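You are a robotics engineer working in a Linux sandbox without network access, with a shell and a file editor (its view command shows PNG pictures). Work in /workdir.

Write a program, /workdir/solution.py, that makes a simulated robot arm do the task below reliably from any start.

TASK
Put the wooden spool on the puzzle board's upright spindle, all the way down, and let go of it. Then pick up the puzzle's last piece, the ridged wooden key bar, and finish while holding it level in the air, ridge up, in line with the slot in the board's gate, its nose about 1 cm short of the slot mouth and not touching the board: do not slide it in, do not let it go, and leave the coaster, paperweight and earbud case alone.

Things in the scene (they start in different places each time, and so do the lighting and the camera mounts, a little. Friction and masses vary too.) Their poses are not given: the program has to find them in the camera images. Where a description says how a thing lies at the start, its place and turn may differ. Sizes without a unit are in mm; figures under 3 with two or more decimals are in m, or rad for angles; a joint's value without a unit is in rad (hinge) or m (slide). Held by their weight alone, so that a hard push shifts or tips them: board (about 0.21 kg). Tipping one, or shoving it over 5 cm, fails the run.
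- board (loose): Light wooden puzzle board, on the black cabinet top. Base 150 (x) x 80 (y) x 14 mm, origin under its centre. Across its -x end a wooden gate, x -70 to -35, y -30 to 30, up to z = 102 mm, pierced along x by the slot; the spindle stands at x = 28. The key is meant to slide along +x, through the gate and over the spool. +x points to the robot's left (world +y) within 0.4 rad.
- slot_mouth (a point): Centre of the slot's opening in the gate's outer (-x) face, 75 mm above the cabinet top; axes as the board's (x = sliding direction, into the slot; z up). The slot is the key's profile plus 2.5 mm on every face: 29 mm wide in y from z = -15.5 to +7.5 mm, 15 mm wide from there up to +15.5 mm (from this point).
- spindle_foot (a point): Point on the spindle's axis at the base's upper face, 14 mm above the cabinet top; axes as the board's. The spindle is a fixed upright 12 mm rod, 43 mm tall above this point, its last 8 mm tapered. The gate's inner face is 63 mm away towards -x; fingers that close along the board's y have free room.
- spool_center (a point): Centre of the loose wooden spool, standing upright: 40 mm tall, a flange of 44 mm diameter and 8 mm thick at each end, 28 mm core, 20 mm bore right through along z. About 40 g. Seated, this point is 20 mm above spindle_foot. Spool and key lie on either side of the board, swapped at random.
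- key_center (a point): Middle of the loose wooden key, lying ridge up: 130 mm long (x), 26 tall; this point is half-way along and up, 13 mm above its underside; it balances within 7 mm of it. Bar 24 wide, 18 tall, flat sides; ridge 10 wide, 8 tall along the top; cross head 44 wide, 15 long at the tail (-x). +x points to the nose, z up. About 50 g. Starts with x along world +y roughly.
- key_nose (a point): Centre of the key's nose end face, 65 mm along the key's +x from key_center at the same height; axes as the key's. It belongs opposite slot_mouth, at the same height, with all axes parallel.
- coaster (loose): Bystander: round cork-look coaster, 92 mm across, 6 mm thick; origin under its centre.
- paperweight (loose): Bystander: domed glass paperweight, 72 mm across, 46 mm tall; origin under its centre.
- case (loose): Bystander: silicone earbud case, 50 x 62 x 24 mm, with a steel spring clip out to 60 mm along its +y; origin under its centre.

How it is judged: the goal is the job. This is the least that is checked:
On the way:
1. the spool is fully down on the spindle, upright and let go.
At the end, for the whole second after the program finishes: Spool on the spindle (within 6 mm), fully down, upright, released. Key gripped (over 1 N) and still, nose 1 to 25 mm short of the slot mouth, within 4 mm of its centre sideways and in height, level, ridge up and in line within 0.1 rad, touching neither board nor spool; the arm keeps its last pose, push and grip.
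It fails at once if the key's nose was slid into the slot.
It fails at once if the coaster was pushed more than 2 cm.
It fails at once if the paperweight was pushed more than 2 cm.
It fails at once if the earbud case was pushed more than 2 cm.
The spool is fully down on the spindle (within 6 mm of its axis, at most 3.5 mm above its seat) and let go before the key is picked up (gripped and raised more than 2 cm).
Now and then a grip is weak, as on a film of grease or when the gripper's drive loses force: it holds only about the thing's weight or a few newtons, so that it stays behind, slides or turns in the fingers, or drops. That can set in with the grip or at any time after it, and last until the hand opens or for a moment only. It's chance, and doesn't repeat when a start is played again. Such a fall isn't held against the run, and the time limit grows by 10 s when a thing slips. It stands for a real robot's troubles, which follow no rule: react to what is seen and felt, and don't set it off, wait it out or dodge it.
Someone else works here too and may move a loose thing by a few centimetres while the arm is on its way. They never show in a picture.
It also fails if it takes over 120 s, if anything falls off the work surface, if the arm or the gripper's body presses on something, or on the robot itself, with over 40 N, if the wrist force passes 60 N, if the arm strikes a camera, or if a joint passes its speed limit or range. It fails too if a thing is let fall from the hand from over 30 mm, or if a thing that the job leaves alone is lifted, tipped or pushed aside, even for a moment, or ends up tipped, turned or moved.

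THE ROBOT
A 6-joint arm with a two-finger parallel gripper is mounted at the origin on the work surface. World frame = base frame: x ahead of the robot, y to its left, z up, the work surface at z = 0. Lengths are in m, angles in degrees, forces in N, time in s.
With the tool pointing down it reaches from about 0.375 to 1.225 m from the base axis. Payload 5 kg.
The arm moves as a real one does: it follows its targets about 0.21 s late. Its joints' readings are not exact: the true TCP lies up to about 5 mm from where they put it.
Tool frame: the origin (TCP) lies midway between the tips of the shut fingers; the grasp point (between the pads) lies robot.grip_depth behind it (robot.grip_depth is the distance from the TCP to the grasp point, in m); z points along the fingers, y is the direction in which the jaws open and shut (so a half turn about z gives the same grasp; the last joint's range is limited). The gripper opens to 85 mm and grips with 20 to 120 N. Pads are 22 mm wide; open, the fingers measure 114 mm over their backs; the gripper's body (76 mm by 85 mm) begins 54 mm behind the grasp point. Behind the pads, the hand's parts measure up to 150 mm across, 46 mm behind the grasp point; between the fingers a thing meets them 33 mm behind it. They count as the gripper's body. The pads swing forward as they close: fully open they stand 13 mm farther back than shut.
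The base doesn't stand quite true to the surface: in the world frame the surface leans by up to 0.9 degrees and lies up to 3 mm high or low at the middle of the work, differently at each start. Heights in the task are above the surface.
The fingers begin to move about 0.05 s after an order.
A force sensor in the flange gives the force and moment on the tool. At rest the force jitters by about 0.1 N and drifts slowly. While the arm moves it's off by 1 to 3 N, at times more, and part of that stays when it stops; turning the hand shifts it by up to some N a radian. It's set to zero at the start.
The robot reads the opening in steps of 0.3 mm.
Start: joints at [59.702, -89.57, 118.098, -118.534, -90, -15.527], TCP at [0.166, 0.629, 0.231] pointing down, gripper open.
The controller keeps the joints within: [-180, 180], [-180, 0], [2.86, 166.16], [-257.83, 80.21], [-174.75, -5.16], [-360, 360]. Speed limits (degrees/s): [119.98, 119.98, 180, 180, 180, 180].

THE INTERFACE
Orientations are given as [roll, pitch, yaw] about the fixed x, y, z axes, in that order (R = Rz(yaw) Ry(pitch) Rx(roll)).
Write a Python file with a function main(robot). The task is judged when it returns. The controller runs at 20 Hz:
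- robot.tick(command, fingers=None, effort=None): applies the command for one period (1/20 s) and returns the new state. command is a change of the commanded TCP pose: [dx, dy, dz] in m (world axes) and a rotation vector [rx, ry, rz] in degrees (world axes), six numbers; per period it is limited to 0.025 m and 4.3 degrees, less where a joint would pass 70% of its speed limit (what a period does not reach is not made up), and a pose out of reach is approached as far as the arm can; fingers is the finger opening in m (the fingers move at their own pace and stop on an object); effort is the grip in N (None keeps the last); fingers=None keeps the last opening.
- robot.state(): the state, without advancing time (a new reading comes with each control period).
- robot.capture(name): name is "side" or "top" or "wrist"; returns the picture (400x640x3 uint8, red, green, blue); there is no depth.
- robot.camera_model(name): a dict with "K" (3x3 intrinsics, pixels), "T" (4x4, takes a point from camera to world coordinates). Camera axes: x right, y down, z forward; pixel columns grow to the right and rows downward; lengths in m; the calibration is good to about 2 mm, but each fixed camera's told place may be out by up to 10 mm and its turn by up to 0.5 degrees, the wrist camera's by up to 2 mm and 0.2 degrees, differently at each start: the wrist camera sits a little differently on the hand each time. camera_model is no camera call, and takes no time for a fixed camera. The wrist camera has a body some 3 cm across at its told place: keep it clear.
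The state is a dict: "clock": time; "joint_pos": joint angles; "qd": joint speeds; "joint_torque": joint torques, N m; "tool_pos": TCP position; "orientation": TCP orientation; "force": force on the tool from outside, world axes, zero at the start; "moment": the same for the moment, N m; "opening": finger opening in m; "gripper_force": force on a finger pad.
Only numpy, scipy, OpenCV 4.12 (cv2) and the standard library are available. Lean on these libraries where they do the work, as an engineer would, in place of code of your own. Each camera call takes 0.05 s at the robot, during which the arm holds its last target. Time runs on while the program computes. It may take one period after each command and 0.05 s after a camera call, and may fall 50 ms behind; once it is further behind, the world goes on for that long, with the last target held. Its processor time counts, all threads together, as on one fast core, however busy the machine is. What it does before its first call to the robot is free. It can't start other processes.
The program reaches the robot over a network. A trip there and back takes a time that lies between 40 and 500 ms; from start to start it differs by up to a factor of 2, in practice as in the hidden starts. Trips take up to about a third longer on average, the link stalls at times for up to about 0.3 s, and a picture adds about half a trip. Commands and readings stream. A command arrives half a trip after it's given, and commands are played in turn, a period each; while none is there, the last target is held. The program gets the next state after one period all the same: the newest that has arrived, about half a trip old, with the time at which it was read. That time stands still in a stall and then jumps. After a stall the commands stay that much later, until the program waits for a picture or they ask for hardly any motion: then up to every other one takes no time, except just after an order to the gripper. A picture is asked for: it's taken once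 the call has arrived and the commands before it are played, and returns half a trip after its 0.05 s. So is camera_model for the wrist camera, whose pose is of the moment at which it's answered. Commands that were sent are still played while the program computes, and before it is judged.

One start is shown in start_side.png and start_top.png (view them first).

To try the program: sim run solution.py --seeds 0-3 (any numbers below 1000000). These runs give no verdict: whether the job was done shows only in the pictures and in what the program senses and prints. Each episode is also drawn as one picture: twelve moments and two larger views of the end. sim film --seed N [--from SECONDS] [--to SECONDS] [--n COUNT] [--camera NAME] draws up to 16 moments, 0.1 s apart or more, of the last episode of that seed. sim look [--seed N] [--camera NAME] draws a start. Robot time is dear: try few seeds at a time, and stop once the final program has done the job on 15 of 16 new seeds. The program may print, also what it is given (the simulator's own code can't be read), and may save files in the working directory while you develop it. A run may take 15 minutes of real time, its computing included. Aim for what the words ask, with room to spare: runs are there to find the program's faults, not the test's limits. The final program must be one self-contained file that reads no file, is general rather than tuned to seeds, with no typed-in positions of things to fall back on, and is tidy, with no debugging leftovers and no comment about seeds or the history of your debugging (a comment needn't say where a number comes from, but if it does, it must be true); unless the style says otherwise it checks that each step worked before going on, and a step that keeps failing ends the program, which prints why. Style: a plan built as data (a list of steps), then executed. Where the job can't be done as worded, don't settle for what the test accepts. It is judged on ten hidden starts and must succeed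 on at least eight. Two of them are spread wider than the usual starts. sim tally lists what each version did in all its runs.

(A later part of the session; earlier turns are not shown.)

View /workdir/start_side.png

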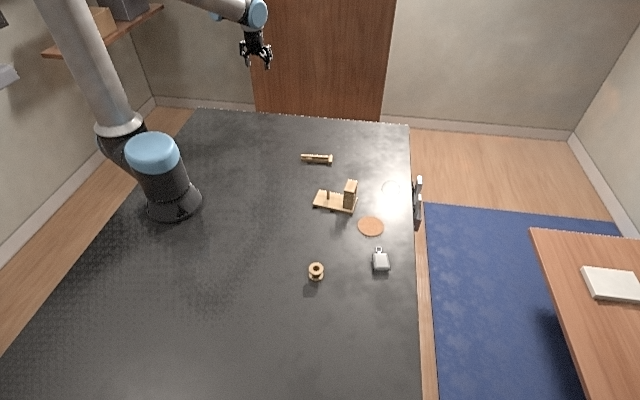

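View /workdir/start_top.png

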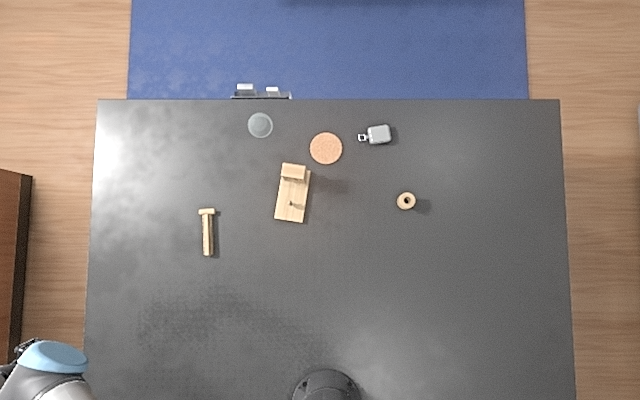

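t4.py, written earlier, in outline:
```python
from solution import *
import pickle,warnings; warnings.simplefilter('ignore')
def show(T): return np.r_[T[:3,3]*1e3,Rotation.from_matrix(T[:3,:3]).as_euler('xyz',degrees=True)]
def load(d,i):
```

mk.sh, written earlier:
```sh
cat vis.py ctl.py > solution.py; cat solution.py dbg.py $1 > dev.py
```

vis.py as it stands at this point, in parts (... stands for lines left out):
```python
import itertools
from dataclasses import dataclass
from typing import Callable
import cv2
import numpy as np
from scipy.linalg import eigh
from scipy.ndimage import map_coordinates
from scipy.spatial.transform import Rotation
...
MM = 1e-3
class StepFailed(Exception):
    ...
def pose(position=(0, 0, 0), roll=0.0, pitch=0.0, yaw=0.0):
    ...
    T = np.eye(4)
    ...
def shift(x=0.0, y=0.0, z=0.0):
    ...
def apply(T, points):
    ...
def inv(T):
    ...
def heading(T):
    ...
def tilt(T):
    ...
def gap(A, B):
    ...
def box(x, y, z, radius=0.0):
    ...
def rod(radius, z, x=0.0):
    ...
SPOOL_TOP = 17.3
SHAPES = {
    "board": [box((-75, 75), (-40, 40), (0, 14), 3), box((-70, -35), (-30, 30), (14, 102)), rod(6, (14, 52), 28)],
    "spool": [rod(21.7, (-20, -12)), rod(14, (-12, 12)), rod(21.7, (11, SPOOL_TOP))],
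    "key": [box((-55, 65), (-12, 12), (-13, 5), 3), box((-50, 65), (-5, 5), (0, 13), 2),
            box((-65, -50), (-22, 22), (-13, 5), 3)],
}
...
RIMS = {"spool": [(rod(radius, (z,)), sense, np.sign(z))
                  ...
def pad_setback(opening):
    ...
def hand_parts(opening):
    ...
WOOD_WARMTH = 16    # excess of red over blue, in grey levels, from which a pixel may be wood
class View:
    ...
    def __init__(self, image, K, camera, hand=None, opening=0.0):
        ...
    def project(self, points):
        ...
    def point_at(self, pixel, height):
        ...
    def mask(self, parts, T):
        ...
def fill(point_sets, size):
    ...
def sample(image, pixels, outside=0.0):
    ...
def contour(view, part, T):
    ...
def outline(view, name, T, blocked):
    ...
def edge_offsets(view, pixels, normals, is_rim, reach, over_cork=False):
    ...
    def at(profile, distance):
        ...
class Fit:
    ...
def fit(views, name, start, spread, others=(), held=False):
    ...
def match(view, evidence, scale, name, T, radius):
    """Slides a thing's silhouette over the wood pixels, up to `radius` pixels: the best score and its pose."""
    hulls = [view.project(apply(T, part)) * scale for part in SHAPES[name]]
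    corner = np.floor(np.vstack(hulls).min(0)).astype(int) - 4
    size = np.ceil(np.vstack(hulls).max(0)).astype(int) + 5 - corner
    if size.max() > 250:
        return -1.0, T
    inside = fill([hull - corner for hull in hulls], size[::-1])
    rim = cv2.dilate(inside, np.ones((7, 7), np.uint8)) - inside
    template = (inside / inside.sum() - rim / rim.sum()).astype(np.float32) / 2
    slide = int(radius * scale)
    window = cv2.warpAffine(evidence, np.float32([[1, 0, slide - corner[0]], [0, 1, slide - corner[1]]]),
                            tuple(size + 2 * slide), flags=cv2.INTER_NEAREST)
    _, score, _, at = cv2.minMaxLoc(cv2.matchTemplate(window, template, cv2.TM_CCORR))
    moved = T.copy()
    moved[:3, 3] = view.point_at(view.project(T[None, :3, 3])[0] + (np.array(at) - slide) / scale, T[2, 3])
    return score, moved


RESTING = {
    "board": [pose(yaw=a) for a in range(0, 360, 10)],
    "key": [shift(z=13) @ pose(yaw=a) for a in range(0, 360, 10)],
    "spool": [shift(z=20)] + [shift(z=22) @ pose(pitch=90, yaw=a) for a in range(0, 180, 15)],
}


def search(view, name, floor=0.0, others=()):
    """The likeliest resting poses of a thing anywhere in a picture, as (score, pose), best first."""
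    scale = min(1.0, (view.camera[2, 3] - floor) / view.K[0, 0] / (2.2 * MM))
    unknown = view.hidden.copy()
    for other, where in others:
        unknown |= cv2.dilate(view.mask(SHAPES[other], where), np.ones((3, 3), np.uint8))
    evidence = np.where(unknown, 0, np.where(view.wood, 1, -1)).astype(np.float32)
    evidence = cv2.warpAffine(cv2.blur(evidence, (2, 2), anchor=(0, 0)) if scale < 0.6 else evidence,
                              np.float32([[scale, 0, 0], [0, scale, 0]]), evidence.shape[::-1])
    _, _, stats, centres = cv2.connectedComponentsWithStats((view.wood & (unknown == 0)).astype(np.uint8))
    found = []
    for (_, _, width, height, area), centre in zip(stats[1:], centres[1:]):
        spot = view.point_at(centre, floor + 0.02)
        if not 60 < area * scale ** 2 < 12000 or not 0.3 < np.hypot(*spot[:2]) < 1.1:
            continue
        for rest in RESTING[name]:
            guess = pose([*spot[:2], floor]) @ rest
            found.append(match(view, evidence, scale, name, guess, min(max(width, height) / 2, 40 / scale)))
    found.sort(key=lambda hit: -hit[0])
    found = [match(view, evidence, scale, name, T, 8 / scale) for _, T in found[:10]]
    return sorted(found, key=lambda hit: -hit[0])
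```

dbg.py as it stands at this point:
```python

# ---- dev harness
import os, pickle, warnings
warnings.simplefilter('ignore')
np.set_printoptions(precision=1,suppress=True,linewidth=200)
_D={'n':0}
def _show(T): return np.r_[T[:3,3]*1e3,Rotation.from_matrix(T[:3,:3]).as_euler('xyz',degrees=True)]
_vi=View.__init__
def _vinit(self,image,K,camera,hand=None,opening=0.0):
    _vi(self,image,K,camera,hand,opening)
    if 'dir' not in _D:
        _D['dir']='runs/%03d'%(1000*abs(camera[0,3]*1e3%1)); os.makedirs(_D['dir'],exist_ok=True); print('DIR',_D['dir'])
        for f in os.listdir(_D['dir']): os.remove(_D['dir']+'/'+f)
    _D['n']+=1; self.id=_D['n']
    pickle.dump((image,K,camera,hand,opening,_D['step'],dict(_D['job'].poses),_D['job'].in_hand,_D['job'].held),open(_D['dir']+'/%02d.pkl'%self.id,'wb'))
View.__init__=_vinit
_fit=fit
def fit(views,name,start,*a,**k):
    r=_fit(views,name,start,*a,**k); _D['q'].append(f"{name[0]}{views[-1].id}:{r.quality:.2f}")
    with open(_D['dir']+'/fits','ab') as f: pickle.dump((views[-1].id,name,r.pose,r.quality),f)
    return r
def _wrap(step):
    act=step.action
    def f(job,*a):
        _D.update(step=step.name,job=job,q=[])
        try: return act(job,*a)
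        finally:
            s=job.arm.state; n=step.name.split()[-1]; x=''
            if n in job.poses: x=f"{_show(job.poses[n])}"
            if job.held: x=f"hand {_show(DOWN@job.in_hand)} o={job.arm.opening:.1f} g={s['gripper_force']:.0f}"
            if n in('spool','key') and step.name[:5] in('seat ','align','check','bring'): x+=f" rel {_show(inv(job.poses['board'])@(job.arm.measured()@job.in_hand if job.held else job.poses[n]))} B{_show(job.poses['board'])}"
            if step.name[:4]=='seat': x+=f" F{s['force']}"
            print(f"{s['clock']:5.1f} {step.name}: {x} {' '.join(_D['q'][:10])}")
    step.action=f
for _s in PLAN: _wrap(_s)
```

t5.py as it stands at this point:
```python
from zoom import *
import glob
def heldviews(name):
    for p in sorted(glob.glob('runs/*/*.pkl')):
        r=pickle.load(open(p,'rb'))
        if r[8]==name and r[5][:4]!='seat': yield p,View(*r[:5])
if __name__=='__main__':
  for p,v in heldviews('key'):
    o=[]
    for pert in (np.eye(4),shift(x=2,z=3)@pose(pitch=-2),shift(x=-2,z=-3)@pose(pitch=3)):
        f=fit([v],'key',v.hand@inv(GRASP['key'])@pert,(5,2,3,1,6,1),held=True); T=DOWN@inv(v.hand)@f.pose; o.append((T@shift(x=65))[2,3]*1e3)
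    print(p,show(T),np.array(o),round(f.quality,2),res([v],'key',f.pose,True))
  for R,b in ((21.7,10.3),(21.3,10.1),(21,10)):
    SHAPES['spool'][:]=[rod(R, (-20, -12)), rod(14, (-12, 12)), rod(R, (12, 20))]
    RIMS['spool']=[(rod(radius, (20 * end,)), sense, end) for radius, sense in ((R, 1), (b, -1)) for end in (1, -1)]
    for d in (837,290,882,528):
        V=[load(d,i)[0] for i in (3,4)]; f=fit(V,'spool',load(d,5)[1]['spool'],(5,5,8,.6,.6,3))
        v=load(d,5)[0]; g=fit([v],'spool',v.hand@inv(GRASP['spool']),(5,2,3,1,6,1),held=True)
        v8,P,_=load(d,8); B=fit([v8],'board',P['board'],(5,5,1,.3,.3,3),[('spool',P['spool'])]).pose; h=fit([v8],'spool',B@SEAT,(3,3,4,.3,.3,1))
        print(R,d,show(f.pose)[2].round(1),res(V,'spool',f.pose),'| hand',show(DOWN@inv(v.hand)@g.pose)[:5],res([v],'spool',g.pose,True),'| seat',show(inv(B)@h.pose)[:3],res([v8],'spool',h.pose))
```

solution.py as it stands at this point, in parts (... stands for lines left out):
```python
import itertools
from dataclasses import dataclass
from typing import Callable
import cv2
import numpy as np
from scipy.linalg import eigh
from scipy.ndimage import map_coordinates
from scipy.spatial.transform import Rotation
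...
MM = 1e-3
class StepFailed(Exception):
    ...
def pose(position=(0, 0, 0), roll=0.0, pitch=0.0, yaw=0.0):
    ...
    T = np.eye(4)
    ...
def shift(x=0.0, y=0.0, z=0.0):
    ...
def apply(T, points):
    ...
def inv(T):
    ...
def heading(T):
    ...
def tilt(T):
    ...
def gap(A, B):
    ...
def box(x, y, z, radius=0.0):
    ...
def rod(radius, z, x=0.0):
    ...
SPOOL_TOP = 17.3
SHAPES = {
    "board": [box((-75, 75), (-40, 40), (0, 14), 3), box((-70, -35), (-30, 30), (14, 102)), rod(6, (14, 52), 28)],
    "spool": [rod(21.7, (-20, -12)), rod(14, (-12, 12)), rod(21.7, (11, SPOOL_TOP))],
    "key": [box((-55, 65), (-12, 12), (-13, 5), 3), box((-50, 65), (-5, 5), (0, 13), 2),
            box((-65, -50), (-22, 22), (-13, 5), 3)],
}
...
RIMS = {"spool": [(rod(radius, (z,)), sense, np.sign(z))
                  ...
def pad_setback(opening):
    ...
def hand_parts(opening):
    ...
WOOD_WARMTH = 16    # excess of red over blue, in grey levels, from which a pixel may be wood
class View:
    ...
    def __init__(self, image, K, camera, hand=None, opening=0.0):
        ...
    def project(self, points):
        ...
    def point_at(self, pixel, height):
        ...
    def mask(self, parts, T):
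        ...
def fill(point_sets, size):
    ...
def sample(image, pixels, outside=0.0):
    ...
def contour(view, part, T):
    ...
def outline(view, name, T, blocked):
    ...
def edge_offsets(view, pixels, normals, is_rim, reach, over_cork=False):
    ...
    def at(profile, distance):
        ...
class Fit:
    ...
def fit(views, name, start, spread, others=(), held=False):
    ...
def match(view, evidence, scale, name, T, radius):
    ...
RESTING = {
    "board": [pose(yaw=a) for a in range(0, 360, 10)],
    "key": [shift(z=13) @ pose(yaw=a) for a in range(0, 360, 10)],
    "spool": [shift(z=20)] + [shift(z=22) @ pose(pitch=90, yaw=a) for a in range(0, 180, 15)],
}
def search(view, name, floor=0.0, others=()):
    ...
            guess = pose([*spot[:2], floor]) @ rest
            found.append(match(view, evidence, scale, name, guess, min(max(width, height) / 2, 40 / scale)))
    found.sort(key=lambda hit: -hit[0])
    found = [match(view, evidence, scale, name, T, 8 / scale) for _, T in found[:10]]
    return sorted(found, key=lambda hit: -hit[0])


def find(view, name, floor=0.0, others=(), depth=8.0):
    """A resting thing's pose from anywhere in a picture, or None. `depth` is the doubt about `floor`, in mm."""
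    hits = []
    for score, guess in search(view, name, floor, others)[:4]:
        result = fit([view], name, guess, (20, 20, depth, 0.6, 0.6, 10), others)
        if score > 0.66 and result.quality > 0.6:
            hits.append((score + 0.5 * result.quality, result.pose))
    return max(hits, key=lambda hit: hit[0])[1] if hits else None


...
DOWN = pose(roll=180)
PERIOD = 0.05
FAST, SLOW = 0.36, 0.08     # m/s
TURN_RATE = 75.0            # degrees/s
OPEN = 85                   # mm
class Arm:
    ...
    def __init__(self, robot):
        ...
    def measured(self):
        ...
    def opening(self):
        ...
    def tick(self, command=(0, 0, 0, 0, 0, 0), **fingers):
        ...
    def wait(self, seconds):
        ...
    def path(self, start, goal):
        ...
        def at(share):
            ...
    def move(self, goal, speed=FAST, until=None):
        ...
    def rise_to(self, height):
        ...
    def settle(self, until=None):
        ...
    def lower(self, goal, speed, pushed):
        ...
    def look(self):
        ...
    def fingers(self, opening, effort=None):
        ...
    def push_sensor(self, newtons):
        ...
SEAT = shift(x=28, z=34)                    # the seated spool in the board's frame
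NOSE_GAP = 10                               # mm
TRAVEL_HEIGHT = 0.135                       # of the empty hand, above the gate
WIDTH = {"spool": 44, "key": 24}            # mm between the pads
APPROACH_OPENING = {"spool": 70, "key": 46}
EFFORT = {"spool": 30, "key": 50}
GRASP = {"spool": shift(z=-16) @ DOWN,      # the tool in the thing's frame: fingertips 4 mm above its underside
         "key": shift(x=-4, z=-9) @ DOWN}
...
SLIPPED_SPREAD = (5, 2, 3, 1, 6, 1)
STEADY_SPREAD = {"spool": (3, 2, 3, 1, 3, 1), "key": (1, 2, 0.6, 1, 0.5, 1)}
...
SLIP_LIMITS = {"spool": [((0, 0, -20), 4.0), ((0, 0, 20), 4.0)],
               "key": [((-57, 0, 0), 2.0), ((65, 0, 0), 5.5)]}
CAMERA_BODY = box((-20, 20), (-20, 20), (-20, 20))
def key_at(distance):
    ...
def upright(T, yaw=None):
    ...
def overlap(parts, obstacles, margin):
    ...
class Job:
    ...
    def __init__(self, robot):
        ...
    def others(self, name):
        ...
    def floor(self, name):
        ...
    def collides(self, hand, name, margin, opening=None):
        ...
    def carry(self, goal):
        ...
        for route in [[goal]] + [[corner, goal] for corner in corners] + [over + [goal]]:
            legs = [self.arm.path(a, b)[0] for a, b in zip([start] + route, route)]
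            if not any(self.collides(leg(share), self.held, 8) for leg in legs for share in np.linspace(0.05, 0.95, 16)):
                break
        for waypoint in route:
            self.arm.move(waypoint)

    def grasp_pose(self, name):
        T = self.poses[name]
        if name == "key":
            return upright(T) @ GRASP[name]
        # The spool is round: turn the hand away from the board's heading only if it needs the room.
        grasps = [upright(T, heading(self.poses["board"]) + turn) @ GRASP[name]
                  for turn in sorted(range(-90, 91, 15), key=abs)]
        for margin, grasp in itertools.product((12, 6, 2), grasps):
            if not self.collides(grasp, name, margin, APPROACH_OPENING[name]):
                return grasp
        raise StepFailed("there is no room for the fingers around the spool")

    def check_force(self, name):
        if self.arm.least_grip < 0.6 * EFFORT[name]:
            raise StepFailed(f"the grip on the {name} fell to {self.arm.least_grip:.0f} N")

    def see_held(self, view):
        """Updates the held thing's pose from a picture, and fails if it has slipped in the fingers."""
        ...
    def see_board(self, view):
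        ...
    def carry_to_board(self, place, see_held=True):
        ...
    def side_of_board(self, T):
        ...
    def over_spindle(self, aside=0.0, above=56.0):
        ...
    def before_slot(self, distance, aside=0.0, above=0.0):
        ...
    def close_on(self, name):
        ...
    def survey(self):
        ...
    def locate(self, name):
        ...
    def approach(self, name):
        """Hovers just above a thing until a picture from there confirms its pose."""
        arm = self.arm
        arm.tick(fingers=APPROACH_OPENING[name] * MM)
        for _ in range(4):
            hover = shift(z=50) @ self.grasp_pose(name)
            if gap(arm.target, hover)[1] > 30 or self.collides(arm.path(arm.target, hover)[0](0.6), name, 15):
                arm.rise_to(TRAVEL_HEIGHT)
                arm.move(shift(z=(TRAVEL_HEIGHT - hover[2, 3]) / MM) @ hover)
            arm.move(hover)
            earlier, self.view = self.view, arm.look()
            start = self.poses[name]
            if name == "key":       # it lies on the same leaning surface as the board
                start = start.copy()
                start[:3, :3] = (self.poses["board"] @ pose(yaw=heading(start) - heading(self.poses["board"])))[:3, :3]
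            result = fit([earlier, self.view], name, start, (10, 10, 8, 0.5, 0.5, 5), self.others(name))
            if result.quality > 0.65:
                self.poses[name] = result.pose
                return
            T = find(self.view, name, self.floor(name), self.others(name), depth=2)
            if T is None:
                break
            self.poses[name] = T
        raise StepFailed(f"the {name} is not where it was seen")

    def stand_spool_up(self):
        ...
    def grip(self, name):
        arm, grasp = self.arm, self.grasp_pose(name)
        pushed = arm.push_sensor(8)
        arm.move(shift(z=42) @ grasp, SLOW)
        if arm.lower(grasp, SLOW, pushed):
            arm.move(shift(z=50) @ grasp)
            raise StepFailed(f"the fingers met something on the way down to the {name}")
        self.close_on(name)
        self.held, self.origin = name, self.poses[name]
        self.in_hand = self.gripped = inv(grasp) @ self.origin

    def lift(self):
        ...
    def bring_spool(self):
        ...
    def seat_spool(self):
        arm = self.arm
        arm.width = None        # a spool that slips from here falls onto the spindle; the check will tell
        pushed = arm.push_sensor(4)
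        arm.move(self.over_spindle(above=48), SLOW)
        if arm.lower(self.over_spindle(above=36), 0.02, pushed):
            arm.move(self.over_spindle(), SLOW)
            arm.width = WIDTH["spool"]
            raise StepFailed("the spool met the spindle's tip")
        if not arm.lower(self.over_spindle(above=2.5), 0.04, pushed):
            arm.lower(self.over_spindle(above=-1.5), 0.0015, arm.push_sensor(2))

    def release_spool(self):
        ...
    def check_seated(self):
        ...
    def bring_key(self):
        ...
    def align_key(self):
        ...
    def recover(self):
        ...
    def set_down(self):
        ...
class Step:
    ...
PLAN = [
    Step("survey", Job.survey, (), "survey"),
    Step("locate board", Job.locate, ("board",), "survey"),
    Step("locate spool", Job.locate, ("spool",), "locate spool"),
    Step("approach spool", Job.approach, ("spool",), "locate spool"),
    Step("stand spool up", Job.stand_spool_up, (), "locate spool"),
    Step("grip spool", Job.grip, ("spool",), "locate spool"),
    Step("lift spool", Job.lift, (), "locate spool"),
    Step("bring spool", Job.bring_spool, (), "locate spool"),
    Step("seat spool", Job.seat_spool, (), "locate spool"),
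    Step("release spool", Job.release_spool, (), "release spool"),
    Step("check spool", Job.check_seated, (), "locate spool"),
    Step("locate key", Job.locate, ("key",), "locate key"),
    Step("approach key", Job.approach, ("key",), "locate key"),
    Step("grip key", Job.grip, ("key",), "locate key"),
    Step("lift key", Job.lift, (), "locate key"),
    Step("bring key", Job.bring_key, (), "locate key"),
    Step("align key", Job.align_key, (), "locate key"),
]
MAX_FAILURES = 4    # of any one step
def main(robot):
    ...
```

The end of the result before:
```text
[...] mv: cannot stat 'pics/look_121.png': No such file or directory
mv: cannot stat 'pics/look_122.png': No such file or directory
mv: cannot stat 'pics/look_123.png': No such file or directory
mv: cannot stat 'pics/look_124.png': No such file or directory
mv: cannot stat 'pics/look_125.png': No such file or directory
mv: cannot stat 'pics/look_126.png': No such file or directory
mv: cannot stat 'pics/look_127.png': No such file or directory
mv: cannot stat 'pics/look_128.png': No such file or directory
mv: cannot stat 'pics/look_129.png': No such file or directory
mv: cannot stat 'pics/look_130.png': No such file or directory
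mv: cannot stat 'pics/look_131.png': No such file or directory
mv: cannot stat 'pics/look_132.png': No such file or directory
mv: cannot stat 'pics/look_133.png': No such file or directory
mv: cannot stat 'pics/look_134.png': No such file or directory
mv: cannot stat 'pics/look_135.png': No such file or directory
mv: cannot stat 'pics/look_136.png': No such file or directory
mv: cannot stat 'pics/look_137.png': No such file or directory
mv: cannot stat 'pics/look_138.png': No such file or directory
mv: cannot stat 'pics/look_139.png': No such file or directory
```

```bash
cd /workdir; ls pics | head -70 | tr '\n' ' '; sim look --seed 100 --camera top
```

```text
film_17_10.png film_17_11.png film_17_12.png film_17_13.png film_17_6.png film_17_7.png film_17_8.png film_17_9.png film_3_0.png film_5_0.png film_5_1.png film_6_2.png film_9_3.png film_9_4.png film_9_5.png look_1.png look_10.png look_11.png look_12.png look_13.png look_14.png look_15.png look_16.png look_17.png look_18.png look_19.png look_2.png look_20.png look_21.png look_22.png look_23.png look_24.png look_25.png look_26.png look_27.png look_28.png look_29.png look_3.png look_30.png look_31.png look_32.png look_33.png look_34.png look_35.png look_36.png look_37.png look_38.png look_39.png look_4.png look_40.png look_41.png look_42.png look_43.png look_44.png look_45.png look_46.png look_5.png look_6.png look_7.png look_8.png look_9.png picture: /workdir/pics/look_47.png
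```

```bash
cd /workdir; cat > t10.py <<'E'
from t4 import *
import glob
for p in sorted(glob.glob('runs/*/01.pkl'))[:5]:
    r=pickle.load(open(p,'rb')); print(r[1][0,0],show(r[2]))
out=[]
for i in range(7,47):
    im=cv2.imread(f'pics/look_{i}.png')[...,::-1].copy(); v=View(im,r[1],r[2]); P={}; t=''
    for n in ('board','key','spool'):
        s=search(v,n,0,list(P.items())); T=find(v,n,others=list(P.items()),depth=30)
        t+=f' {n} {s[0][0]:.2f} '+('NONE' if T is None else f'{show(T)[[0,1,5]].round()} {tilt(T):.0f}')
        if T is not None: P[n]=T
    print(i+93,t); c=im[70:340,100:540].copy(); c=cv2.resize(c,None,fx=.85,fy=.85); cv2.putText(c,str(i+93),(5,220),0,.7,(255,255,0),2); out.append(c)
cv2.imwrite('d/m.png',np.vstack([np.hstack(out[i:i+5]) for i in range(0,40,5)])[...,::-1])
E
python3 t10.py
```

View /workdir/d/m.png

```text
426.00985214190536 [ 465.3    4.5 1237.3 -175.     0.5  -90.6]
426.00985214190536 [ 427.3    5.5 1232.  -174.1    0.6  -88.6]
426.00985214190536 [ 433.4   13.3 1227.8 -173.7    0.3  -91.1]
426.00985214190536 [ 405.4  -14.  1211.5 -172.1    1.4  -88.2]
426.00985214190536 [ 458.5   19.1 1225.8 -174.7   -1.7  -88.8]
100  board 0.92 [464. 131. 162.] 0 key 0.83 [ 553. -316.  156.] 0 spool 0.91 [448. 255.  -0.] 0
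101  board 0.80 [ 607.    6. -175.] 0 key 0.81 [ 559.  294. -173.] 0 spool 0.89 [ 696. -289.    0.] 0
102  board 0.91 [462. -35. 173.] 0 key 0.84 [565. 223. 143.] 0 spool 0.90 [ 680. -197.   -0.] 0
103  board 0.92 [ 496.  -77. -161.] 0 key 0.82 [ 511. -225. -156.] 0 spool 0.85 [503. 249.  -1.] 0
104  board 0.89 [497. -48. 164.] 0 key 0.90 [ 527. -257. -159.] 0 spool 0.93 [470. 279.  -1.] 0
105  board 0.94 [ 502.   10. -179.] 0 key 0.84 [ 535.  210. -161.] 0 spool 0.91 [ 557. -346.   -0.] 0
106  board 0.94 [ 642.   44. -179.] 0 key 0.85 [ 603. -268.  153.] 0 spool 0.88 [477. 199.  -0.] 0
107  board 0.92 [ 566.  -33. -168.] 0 key 0.85 [ 478.  280. -171.] 0 spool 0.87 [ 492. -348.   -1.] 0
108  board 0.88 [534. -59. 173.] 0 key 0.83 [ 436.  349. -147.] 0 spool 0.92 [ 453. -401.   -0.] 0
109  board 0.90 [517. -36. 172.] 0 key 0.83 [ 528. -346. -165.] 0 spool 0.92 [532. 251.  -0.] 0
110  board 0.94 [ 544.   -5. -179.] 0 key 0.79 [ 482. -245.  164.] 0 spool 0.82 [404. 201.  -2.] 0
111  board 0.91 [ 581.  -69. -170.] 0 key 0.84 [ 403. -367. -172.] 0 spool 0.87 [455. 151.  -1.] 0
112  board 0.95 [471. -32. 158.] 0 key 0.88 [ 620. -168. -120.] 0 spool 0.92 [457. 177.  -0.] 0
113  board 0.89 [ 473.   92. -173.] 0 key 0.82 [410. 268. 173.] 0 spool 0.93 [ 386. -238.    0.] 0
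114  board 0.94 [ 476. -129. -170.] 0 key 0.86 [ 453. -293.  168.] 0 spool 0.93 [500. 206.  -1.] 0
115  board 0.90 [ 557.  -68. -163.] 0 key 0.88 [439. 223. 168.] 0 spool 0.89 [ 526. -410.   -0.] 0
116  board 0.85 [ 574.   64. -156.] 0 key 0.86 [447. 340. 168.] 0 spool 0.90 [ 518. -210.   -0.] 0
117  board 0.84 [533.  24. 175.] 0 key 0.82 [441. 318. 156.] 0 spool 0.93 [ 536. -429.   -0.] 0
118  board 0.93 [502. 143. 170.] 0 key 0.87 [ 509.  325. -161.] 0 spool 0.81 [ 511. -213.   -1.] 0
119  board 0.86 [625.  60. 165.] 0 key 0.89 [ 623. -173. -138.] 0 spool 0.93 [562. 252.   0.] 0
120  board 0.96 [ 502.  -34. -171.] 0 key 0.86 [ 522. -348.  159.] 0 spool 0.92 [551. 253.   0.] 0
121  board 0.86 [ 619.  -52. -174.] 0 key 0.85 [ 453.  266. -167.] 0 spool 0.86 [ 438. -357.    0.] 0
122  board 0.95 [557.  18. 169.] 0 key 0.80 [ 467. -212. -144.] 0 spool 0.85 [514. 250.  -0.] 0
123  board 0.90 [511.  54. 167.] 0 key 0.85 [547. 412. 158.] 0 spool 0.87 [ 640. -204.    0.] 0
124  board 0.87 [ 625.  123. -167.] 0 key 0.86 [ 606. -275.  153.] 0 spool 0.86 [588. 306.  -0.] 0
125  board 0.92 [539. 135. 168.] 0 key 0.80 [ 424.  412. -165.] 0 spool 0.87 [ 598. -308.    0.] 0
126  board 0.87 [ 443.  139. -156.] 0 key 0.79 [ 582. -400.  156.] 0 spool 0.88 [522. 363.  -1.] 0
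127  board 0.94 [ 609.    0. -160.] 0 key 0.84 [ 494. -328.  147.] 0 spool 0.91 [491. 371.   1.] 0
128  board 0.93 [623. -52. 177.] 0 key 0.85 [ 560. -385.  148.] 0 spool 0.92 [549. 188.  -0.] 0
129  board 0.95 [ 516.   67. -159.] 0 key 0.80 [ 422.  389. -143.] 0 spool 0.90 [ 529. -418.   -0.] 0
130  board 0.89 [545.  -5. 176.] 0 key 0.86 [ 515. -303. -142.] 0 spool 0.91 [621. 233.   1.] 0
131  board 0.87 [556. -33. 165.] 0 key 0.85 [ 642. -372. -162.] 0 spool 0.92 [522. 368.  -0.] 0
132  board 0.91 [ 506.  107. -160.] 0 key 0.88 [ 554. -293. -149.] 0 spool 0.90 [499. 268.  -0.] 0
133  board 0.69 [ 531.  -18. -175.] 0 key 0.86 [ 471.  185. -157.] 0 spool 0.90 [ 402. -263.    1.] 0
134  board 0.80 [ 527.  -72. -165.] 0 key 0.82 [ 420. -322.  174.] 0 spool 0.90 [386. 288.   0.] 0
135  board 0.85 [447.   8.  24.] 0 key 0.82 [ 581. -395.  158.] 0 spool 0.87 [549. 213.  -0.] 0
136  board 0.75 [500.  11. 176.] 0 key 0.89 [644. 202. 161.] 0 spool 0.90 [ 517. -242.   -0.] 0
137  board 0.94 [ 609.   80. -172.] 0 key 0.82 [ 400. -383. -180.] 0 spool 0.88 [492. 381.   0.] 0
138  board 0.92 [ 490.   11. -158.] 0 key 0.83 [547. 385. 167.] 0 spool 0.85 [ 417. -279.    1.] 0
139  board 0.94 [650. -43. 161.] 0 key 0.86 [505. 186. 157.] 0 spool 0.88 [ 432. -183.    0.] 0
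```

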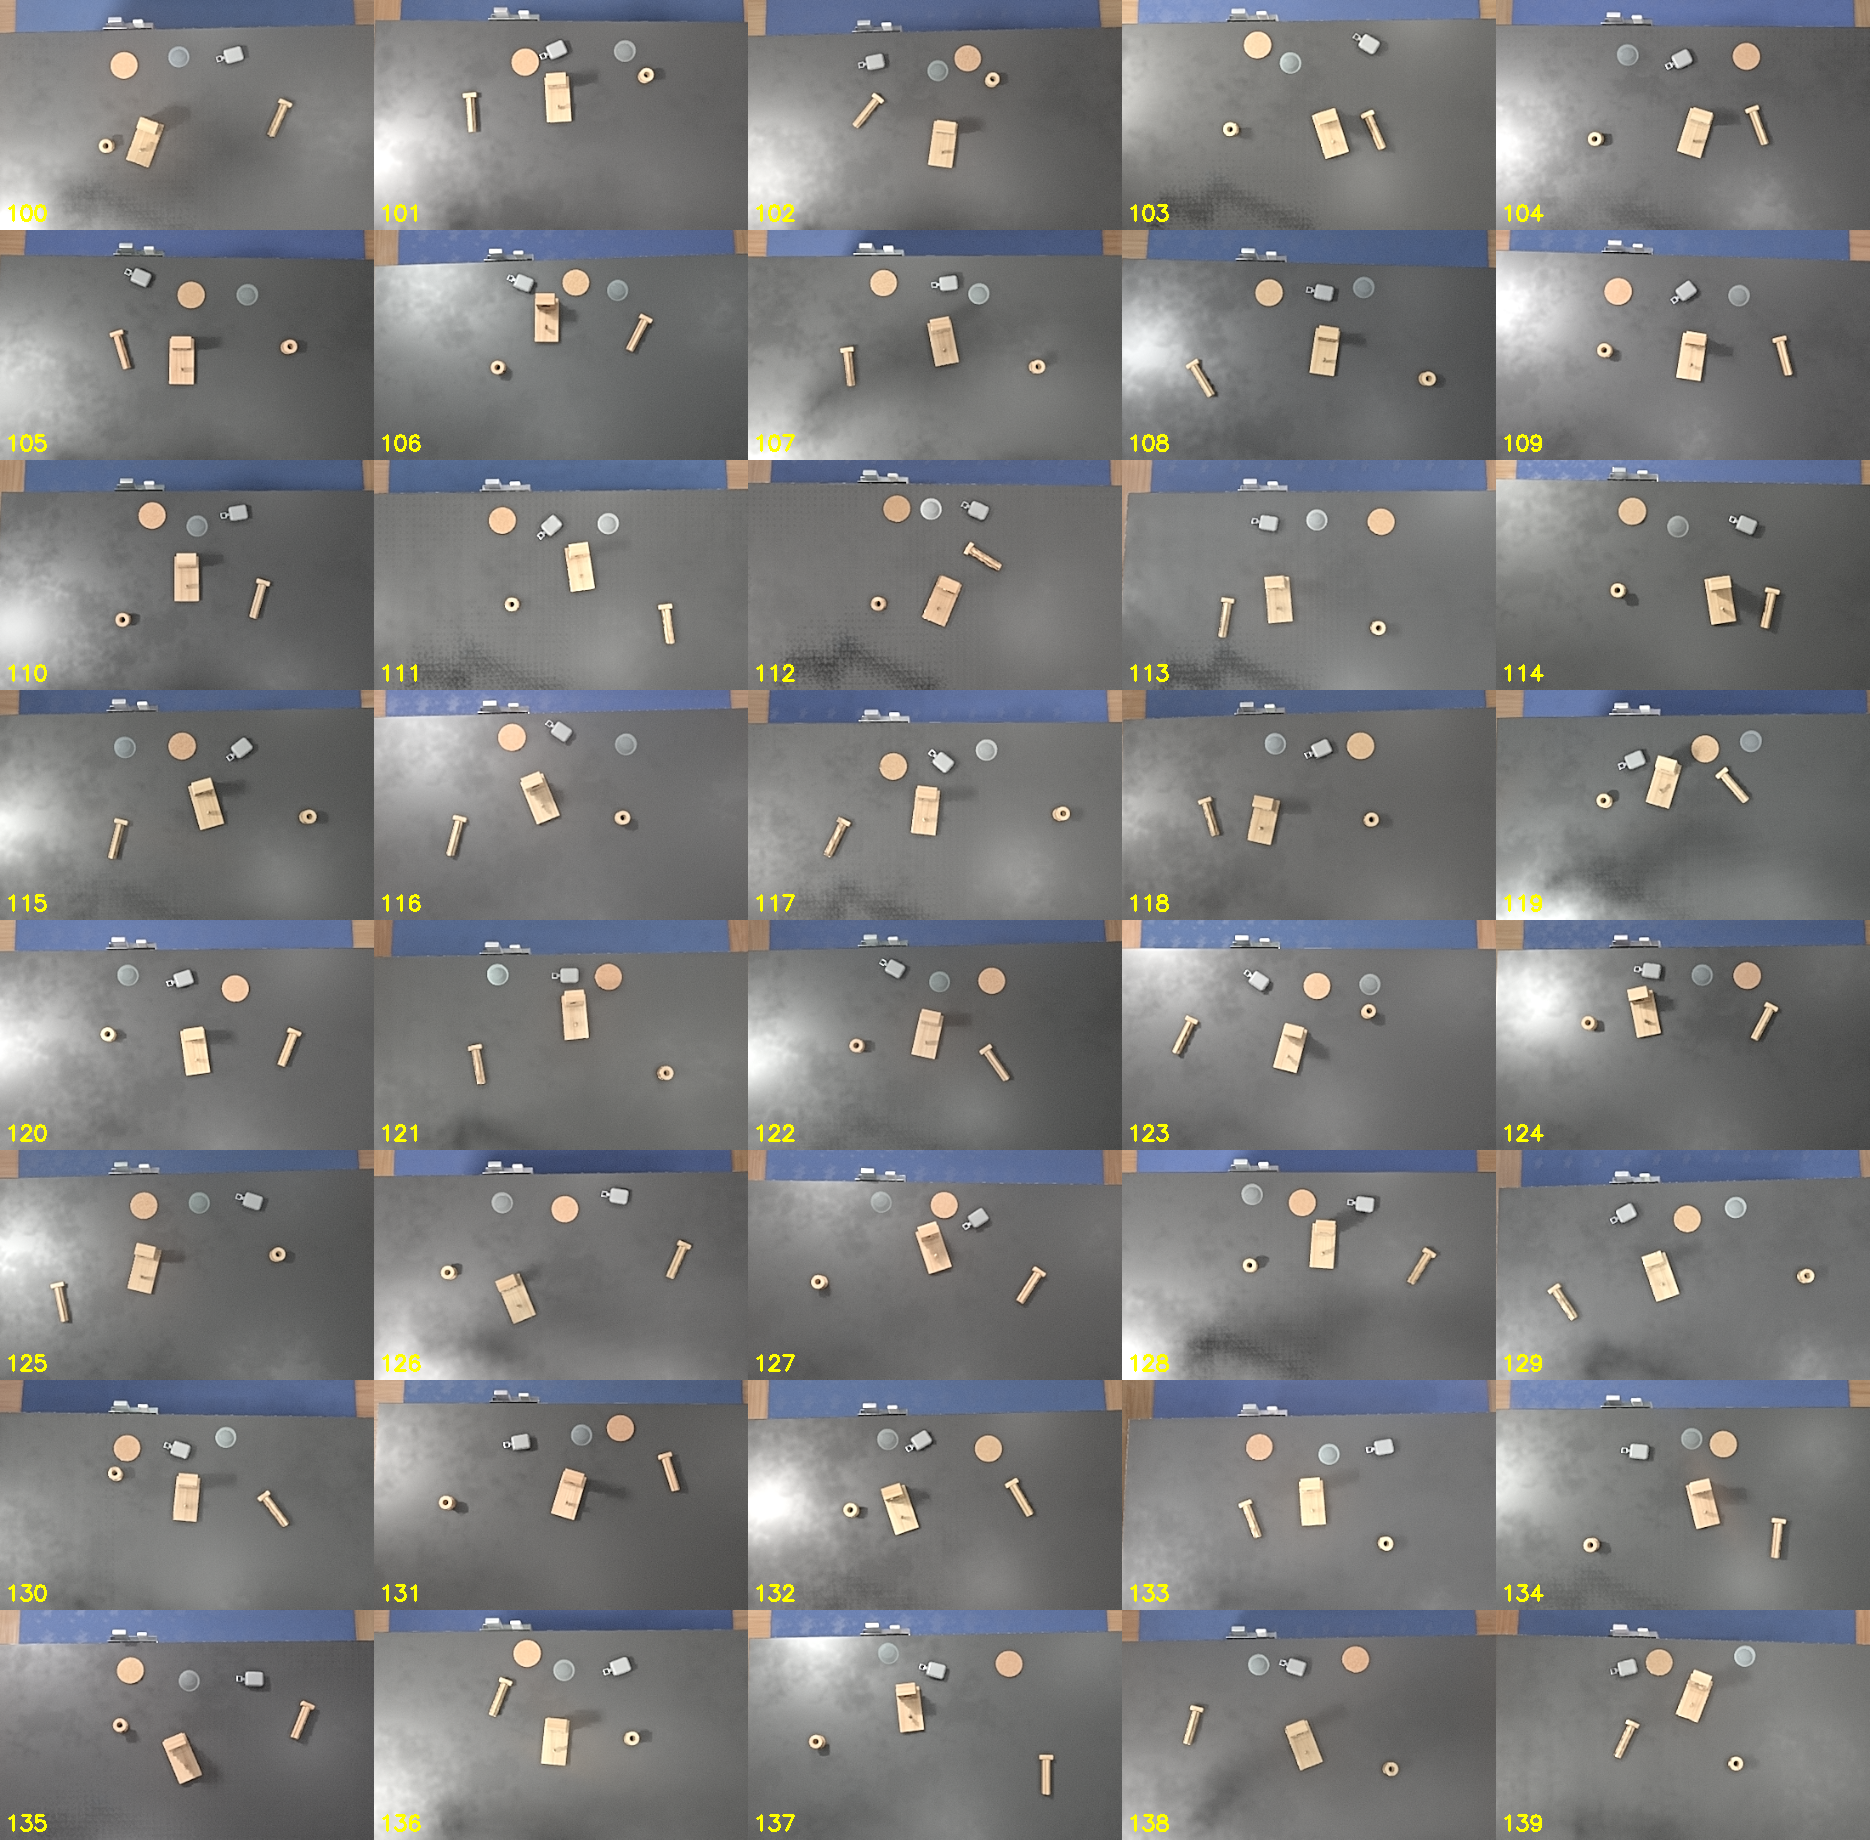

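```bash
cd /workdir; cat > t11.py <<'E'
from t4 import *
r=pickle.load(open('runs/528/01.pkl','rb')); out=[]
for s in (133,136,101,134):
    im=cv2.imread(f'pics/look_{s-93}.png')[...,::-1].copy(); v=View(im,r[1],r[2]); c=lambda a:cv2.resize(a[130:280,240:400],None,fx=3,fy=3,interpolation=0)
    out.append(np.vstack([c(im[...,::-1]),c(cv2.applyColorMap(np.clip(v.warmth*3+30,0,255).astype(np.uint8),cv2.COLORMAP_TURBO)),c(np.dstack([v.wood*255]*3).astype(np.uint8))]))
cv2.imwrite('d/m.png',np.hstack(out))
E
python3 t11.py
```

View /workdir/d/m.png

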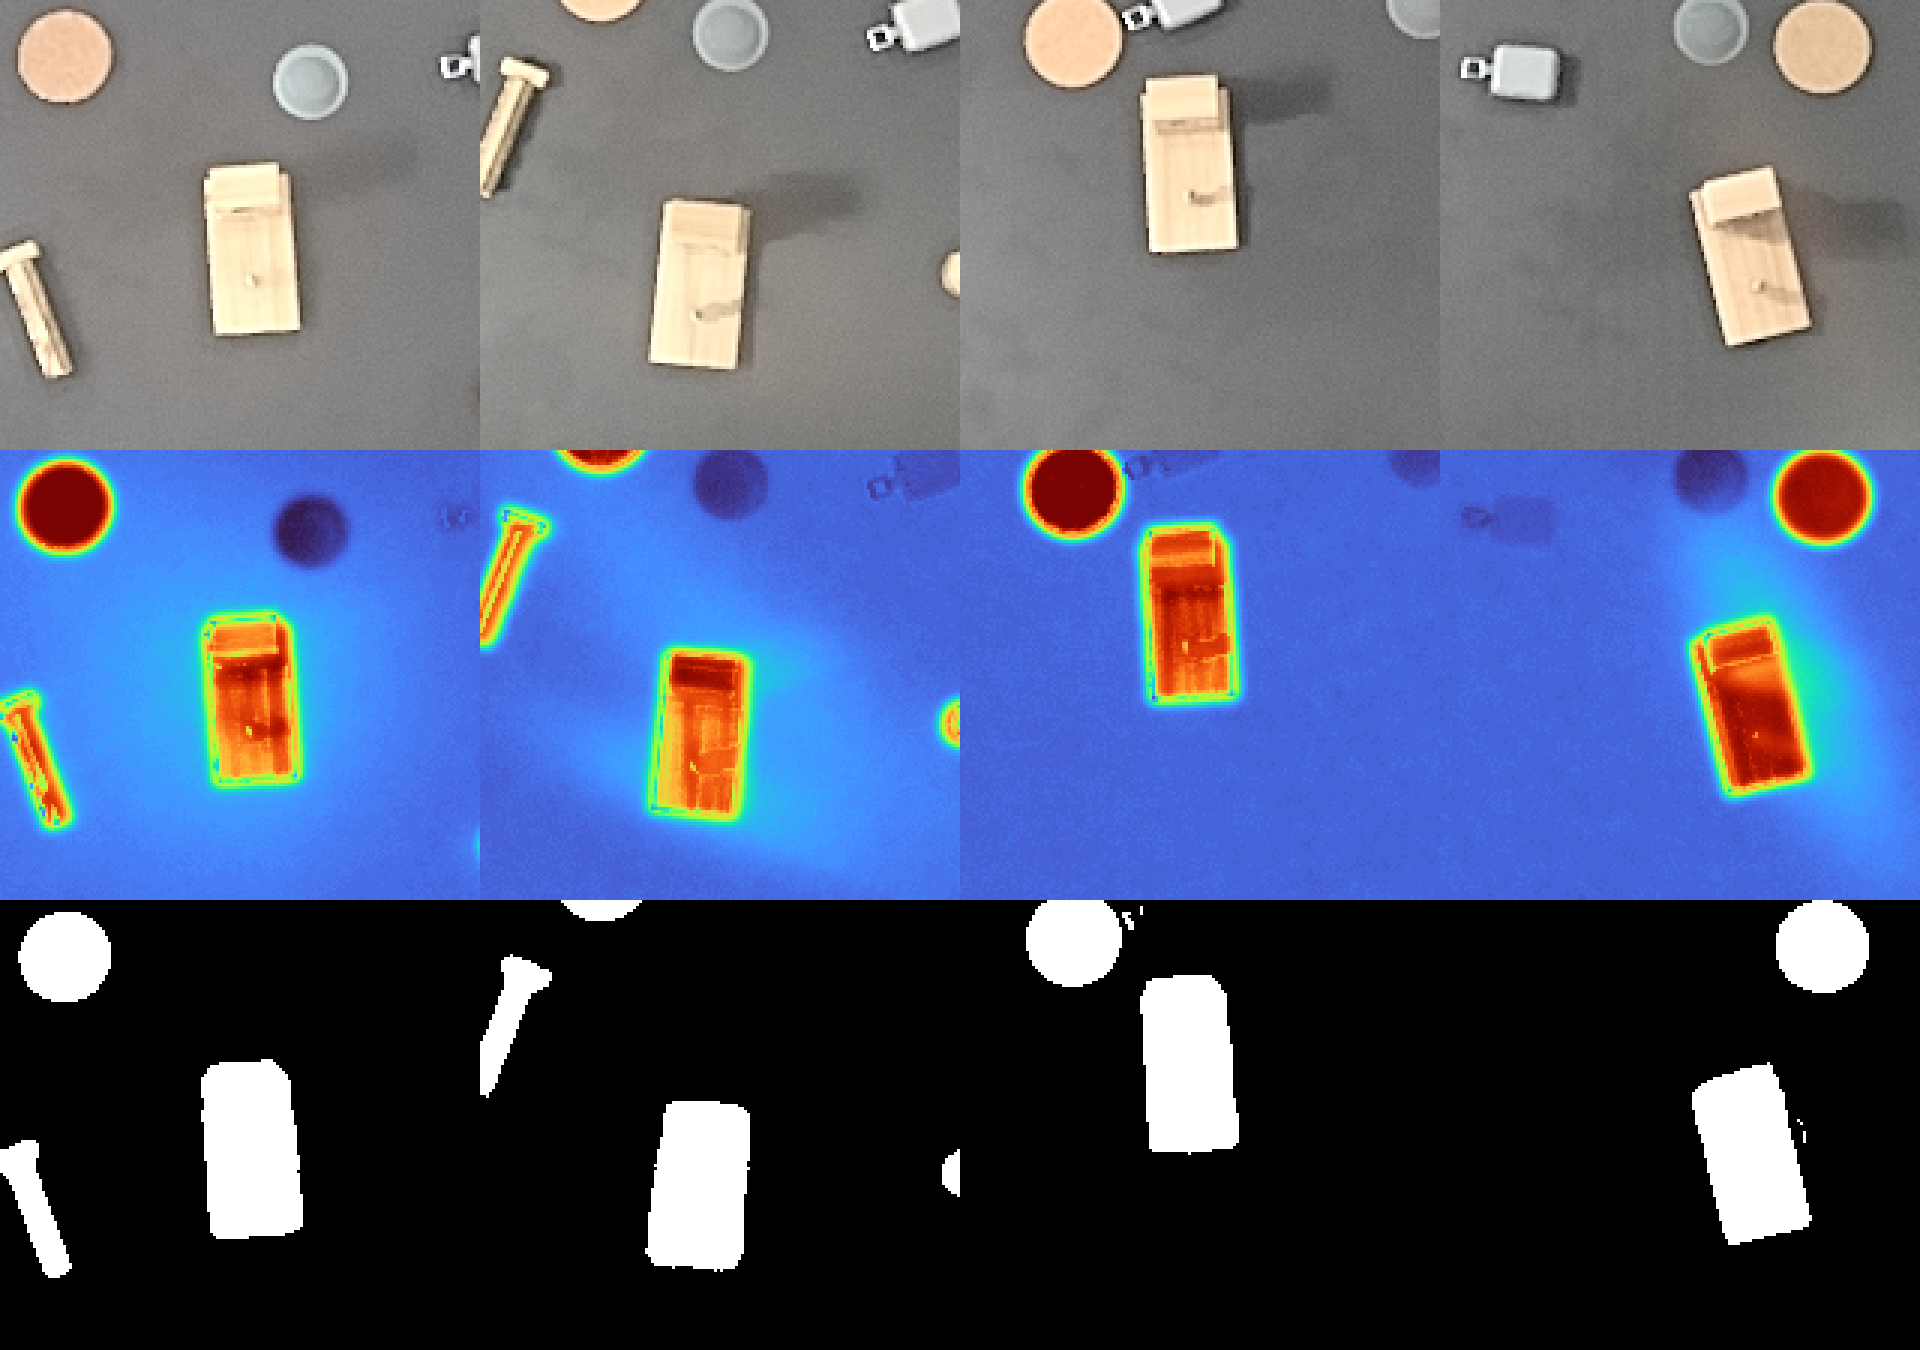

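```bash
cd /workdir; python3 - <<'E'
s=open('vis.py').read()
def rep(a,b):
    global s
    assert a in s,a
    s=s.replace(a,b)
def between(a,b,new):
    global s
    i=s.index(a); j=s.index(b,i) if b else len(s); s=s[:i]+new+s[j:]
rep(".astype(int) - 4\n",".astype(int) - 5\n"); rep(".astype(int) + 5 - corner",".astype(int) + 6 - corner")
rep("rim = cv2.dilate(inside, np.ones((7, 7), np.uint8)) - inside","rim = cv2.dilate(inside, np.ones((9, 9))) - cv2.dilate(inside, np.ones((3, 3)))")
rep('''def search(view, name, floor=0.0, others=()):
    """The likeliest resting poses of a thing anywhere in a picture, as (score, pose), best first."""''','''def find(view, name, floor=0.0, others=(), depth=8.0):
    """A resting thing's pose from anywhere in a picture, or None. `depth` is the doubt about `floor`, in mm."""''')
between("    found.sort(",None,'''    best, best_merit = None, 0.0
    for _, guess in sorted(found, key=lambda hit: -hit[0])[:10]:
        guess = match(view, evidence, scale, name, guess, 8 / scale)[1]
        result = fit([view], name, guess, (20, 20, depth, 0.6, 0.6, 10), others)
        score = match(view, evidence, scale, name, result.pose, 0)[0]
        merit = score + 0.5 * result.quality
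        if score > 0.7 and result.quality > 0.6 and merit > best_merit:
            best, best_merit = result.pose, merit
    return best


def clutter(view, others):
    """Mask of whatever is brighter than the cabinet top around it, apart from the known things."""
    bright = cv2.morphologyEx(view.grey, cv2.MORPH_TOPHAT, np.ones((121, 121))) > 45
    for name, T in others:
        bright &= cv2.dilate(view.mask(SHAPES[name], T), np.ones((7, 7))) == 0
    return bright & (view.hidden == 0)
''')
open('vis.py','w').write(s)
s=open('ctl.py').read()
between("\n\ndef find(","\n\n# ------","")
between("    def grasp_pose","    def check_force",'''    def grasp_yaw(self, name):
        """The hand's heading for a grasp: along the key; for the round spool, the board's if there is room."""
        T = self.poses[name]
        if name == "key":
            return heading(T)
        opening, taken = APPROACH_OPENING[name], clutter(self.view, self.poses.items())
        fingertips = [box((-19, 19), (side * opening / 2, side * (opening / 2 + 24)), (-25, 0)) for side in (-1, 1)]
        costs = {}
        for turn in range(-90, 91, 15):
            yaw = heading(self.poses["board"]) + turn
            grasp = upright(T, yaw) @ GRASP[name]
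            if not self.collides(grasp, name, 2, opening):
                costs[yaw] = (taken[self.view.mask(fingertips, grasp) > 0].sum() / 100 + abs(turn) / 90
                              + sum(self.collides(grasp, name, margin, opening) for margin in (6, 12)))
        if not costs:
            raise StepFailed("there is no room for the fingers around the spool")
        return min(costs, key=costs.get)

''')
rep("hover = shift(z=50) @ self.grasp_pose(name)","hover = shift(z=50) @ upright(self.poses[name], self.grasp_yaw(name)) @ GRASP[name]")
rep("""        arm, grasp = self.arm, self.grasp_pose(name)
""","""        arm = self.arm
        grasp = upright(self.poses[name], heading(arm.target) if name == "spool" else None) @ GRASP[name]
""")
open('ctl.py','w').write(s)
s=open('dbg.py').read()
rep("_D['q'].append(","_D['q'].append(") 
rep("' '.join(_D['q'][:10])","' '.join(_D['q'][:8] if step.name[:4] not in ('surv','loca') else _D['q'][:1])")
open('dbg.py','w').write(s)
E
sh mk.sh; cat > t12.py <<'E'
from t4 import *
import solution,glob
L=[];_m=solution.match;_f=solution.fit
def f(*a,**k):
    r=_f(*a,**k); L.append([r.quality,r.pose]); return r
def m(v,e,s,n,T,r):
    o=_m(v,e,s,n,T,r)
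    if r==0: L[-1].append(o[0])
    return o
solution.match=m; solution.fit=f
def run(v,n,fl,oth,depth):
    L.clear(); T=solution.find(v,n,fl,oth,depth)
    if T is None: return None,(0,0,0)
    ok=lambda P: gap(P,T)[0]<12 and (gap(P,T)[1]<30 or n=='spool' and abs(tilt(P)-tilt(T))<30)
    b=max((x for x in L if ok(x[1])),key=lambda x:x[2]+.5*x[0]); w=max([x[2]+.5*x[0] for x in L if not ok(x[1])]+[0])
    return T,(b[2],b[0],b[2]+.5*b[0]-w)
R={}
for p in sorted(glob.glob('runs/*/*.pkl')):
    r=pickle.load(open(p,'rb'))
    if r[5][:4]=='loca':
        n=r[5].split()[1]; v=View(*r[:5]); oth=[(k,T) for k,T in r[6].items() if k!=n]
        R.setdefault('w'+n,[]).append(run(v,n,0,oth if n!='board' else (),8)[1])
        if n!='spool':
            T=solution.find(v,'spool',0,[(k,T) for k,T in r[6].items()]) 
            if T is not None: print('ghost',p,show(T))
r=pickle.load(open('runs/528/01.pkl','rb'))
for i in range(7,47):
    v=View(cv2.imread(f'pics/look_{i}.png')[...,::-1].copy(),r[1],r[2]); P={}
    for n in ('board','key','spool'):
        T,x=run(v,n,0,list(P.items()),20); P[n]=T; R.setdefault(n,[]).append(x)
        if n!='spool' and abs(heading(T))<100: print('flip',i+93,n)
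for k,x in R.items(): print(k,len(x),'score,quality,margin min',np.min(x,0)*100,'median',np.median(x,0)*100)
E
python3 t12.py
```

```text
flip 103 board
flip 112 board
flip 114 board
flip 135 board
flip 136 board
flip 138 board
wboard 14 score,quality,margin min [88.3 98.3 20.6] median [96.3 99.1 24.5]
wspool 19 score,quality,margin min [79.5 88.7 39.3] median [86.3 93.5 42.1]
wkey 16 score,quality,margin min [89.2 97.7 25.6] median [ 92.4 100.   29.4]
board 40 score,quality,margin min [93.1 92.2  0. ] median [ 95.4 100.    8.7]
key 40 score,quality,margin min [81.4 79.6  9.2] median [88.2 96.9 17.4]
spool 40 score,quality,margin min [81.4 75.   6.4] median [89.8 88.9 16.4]
```

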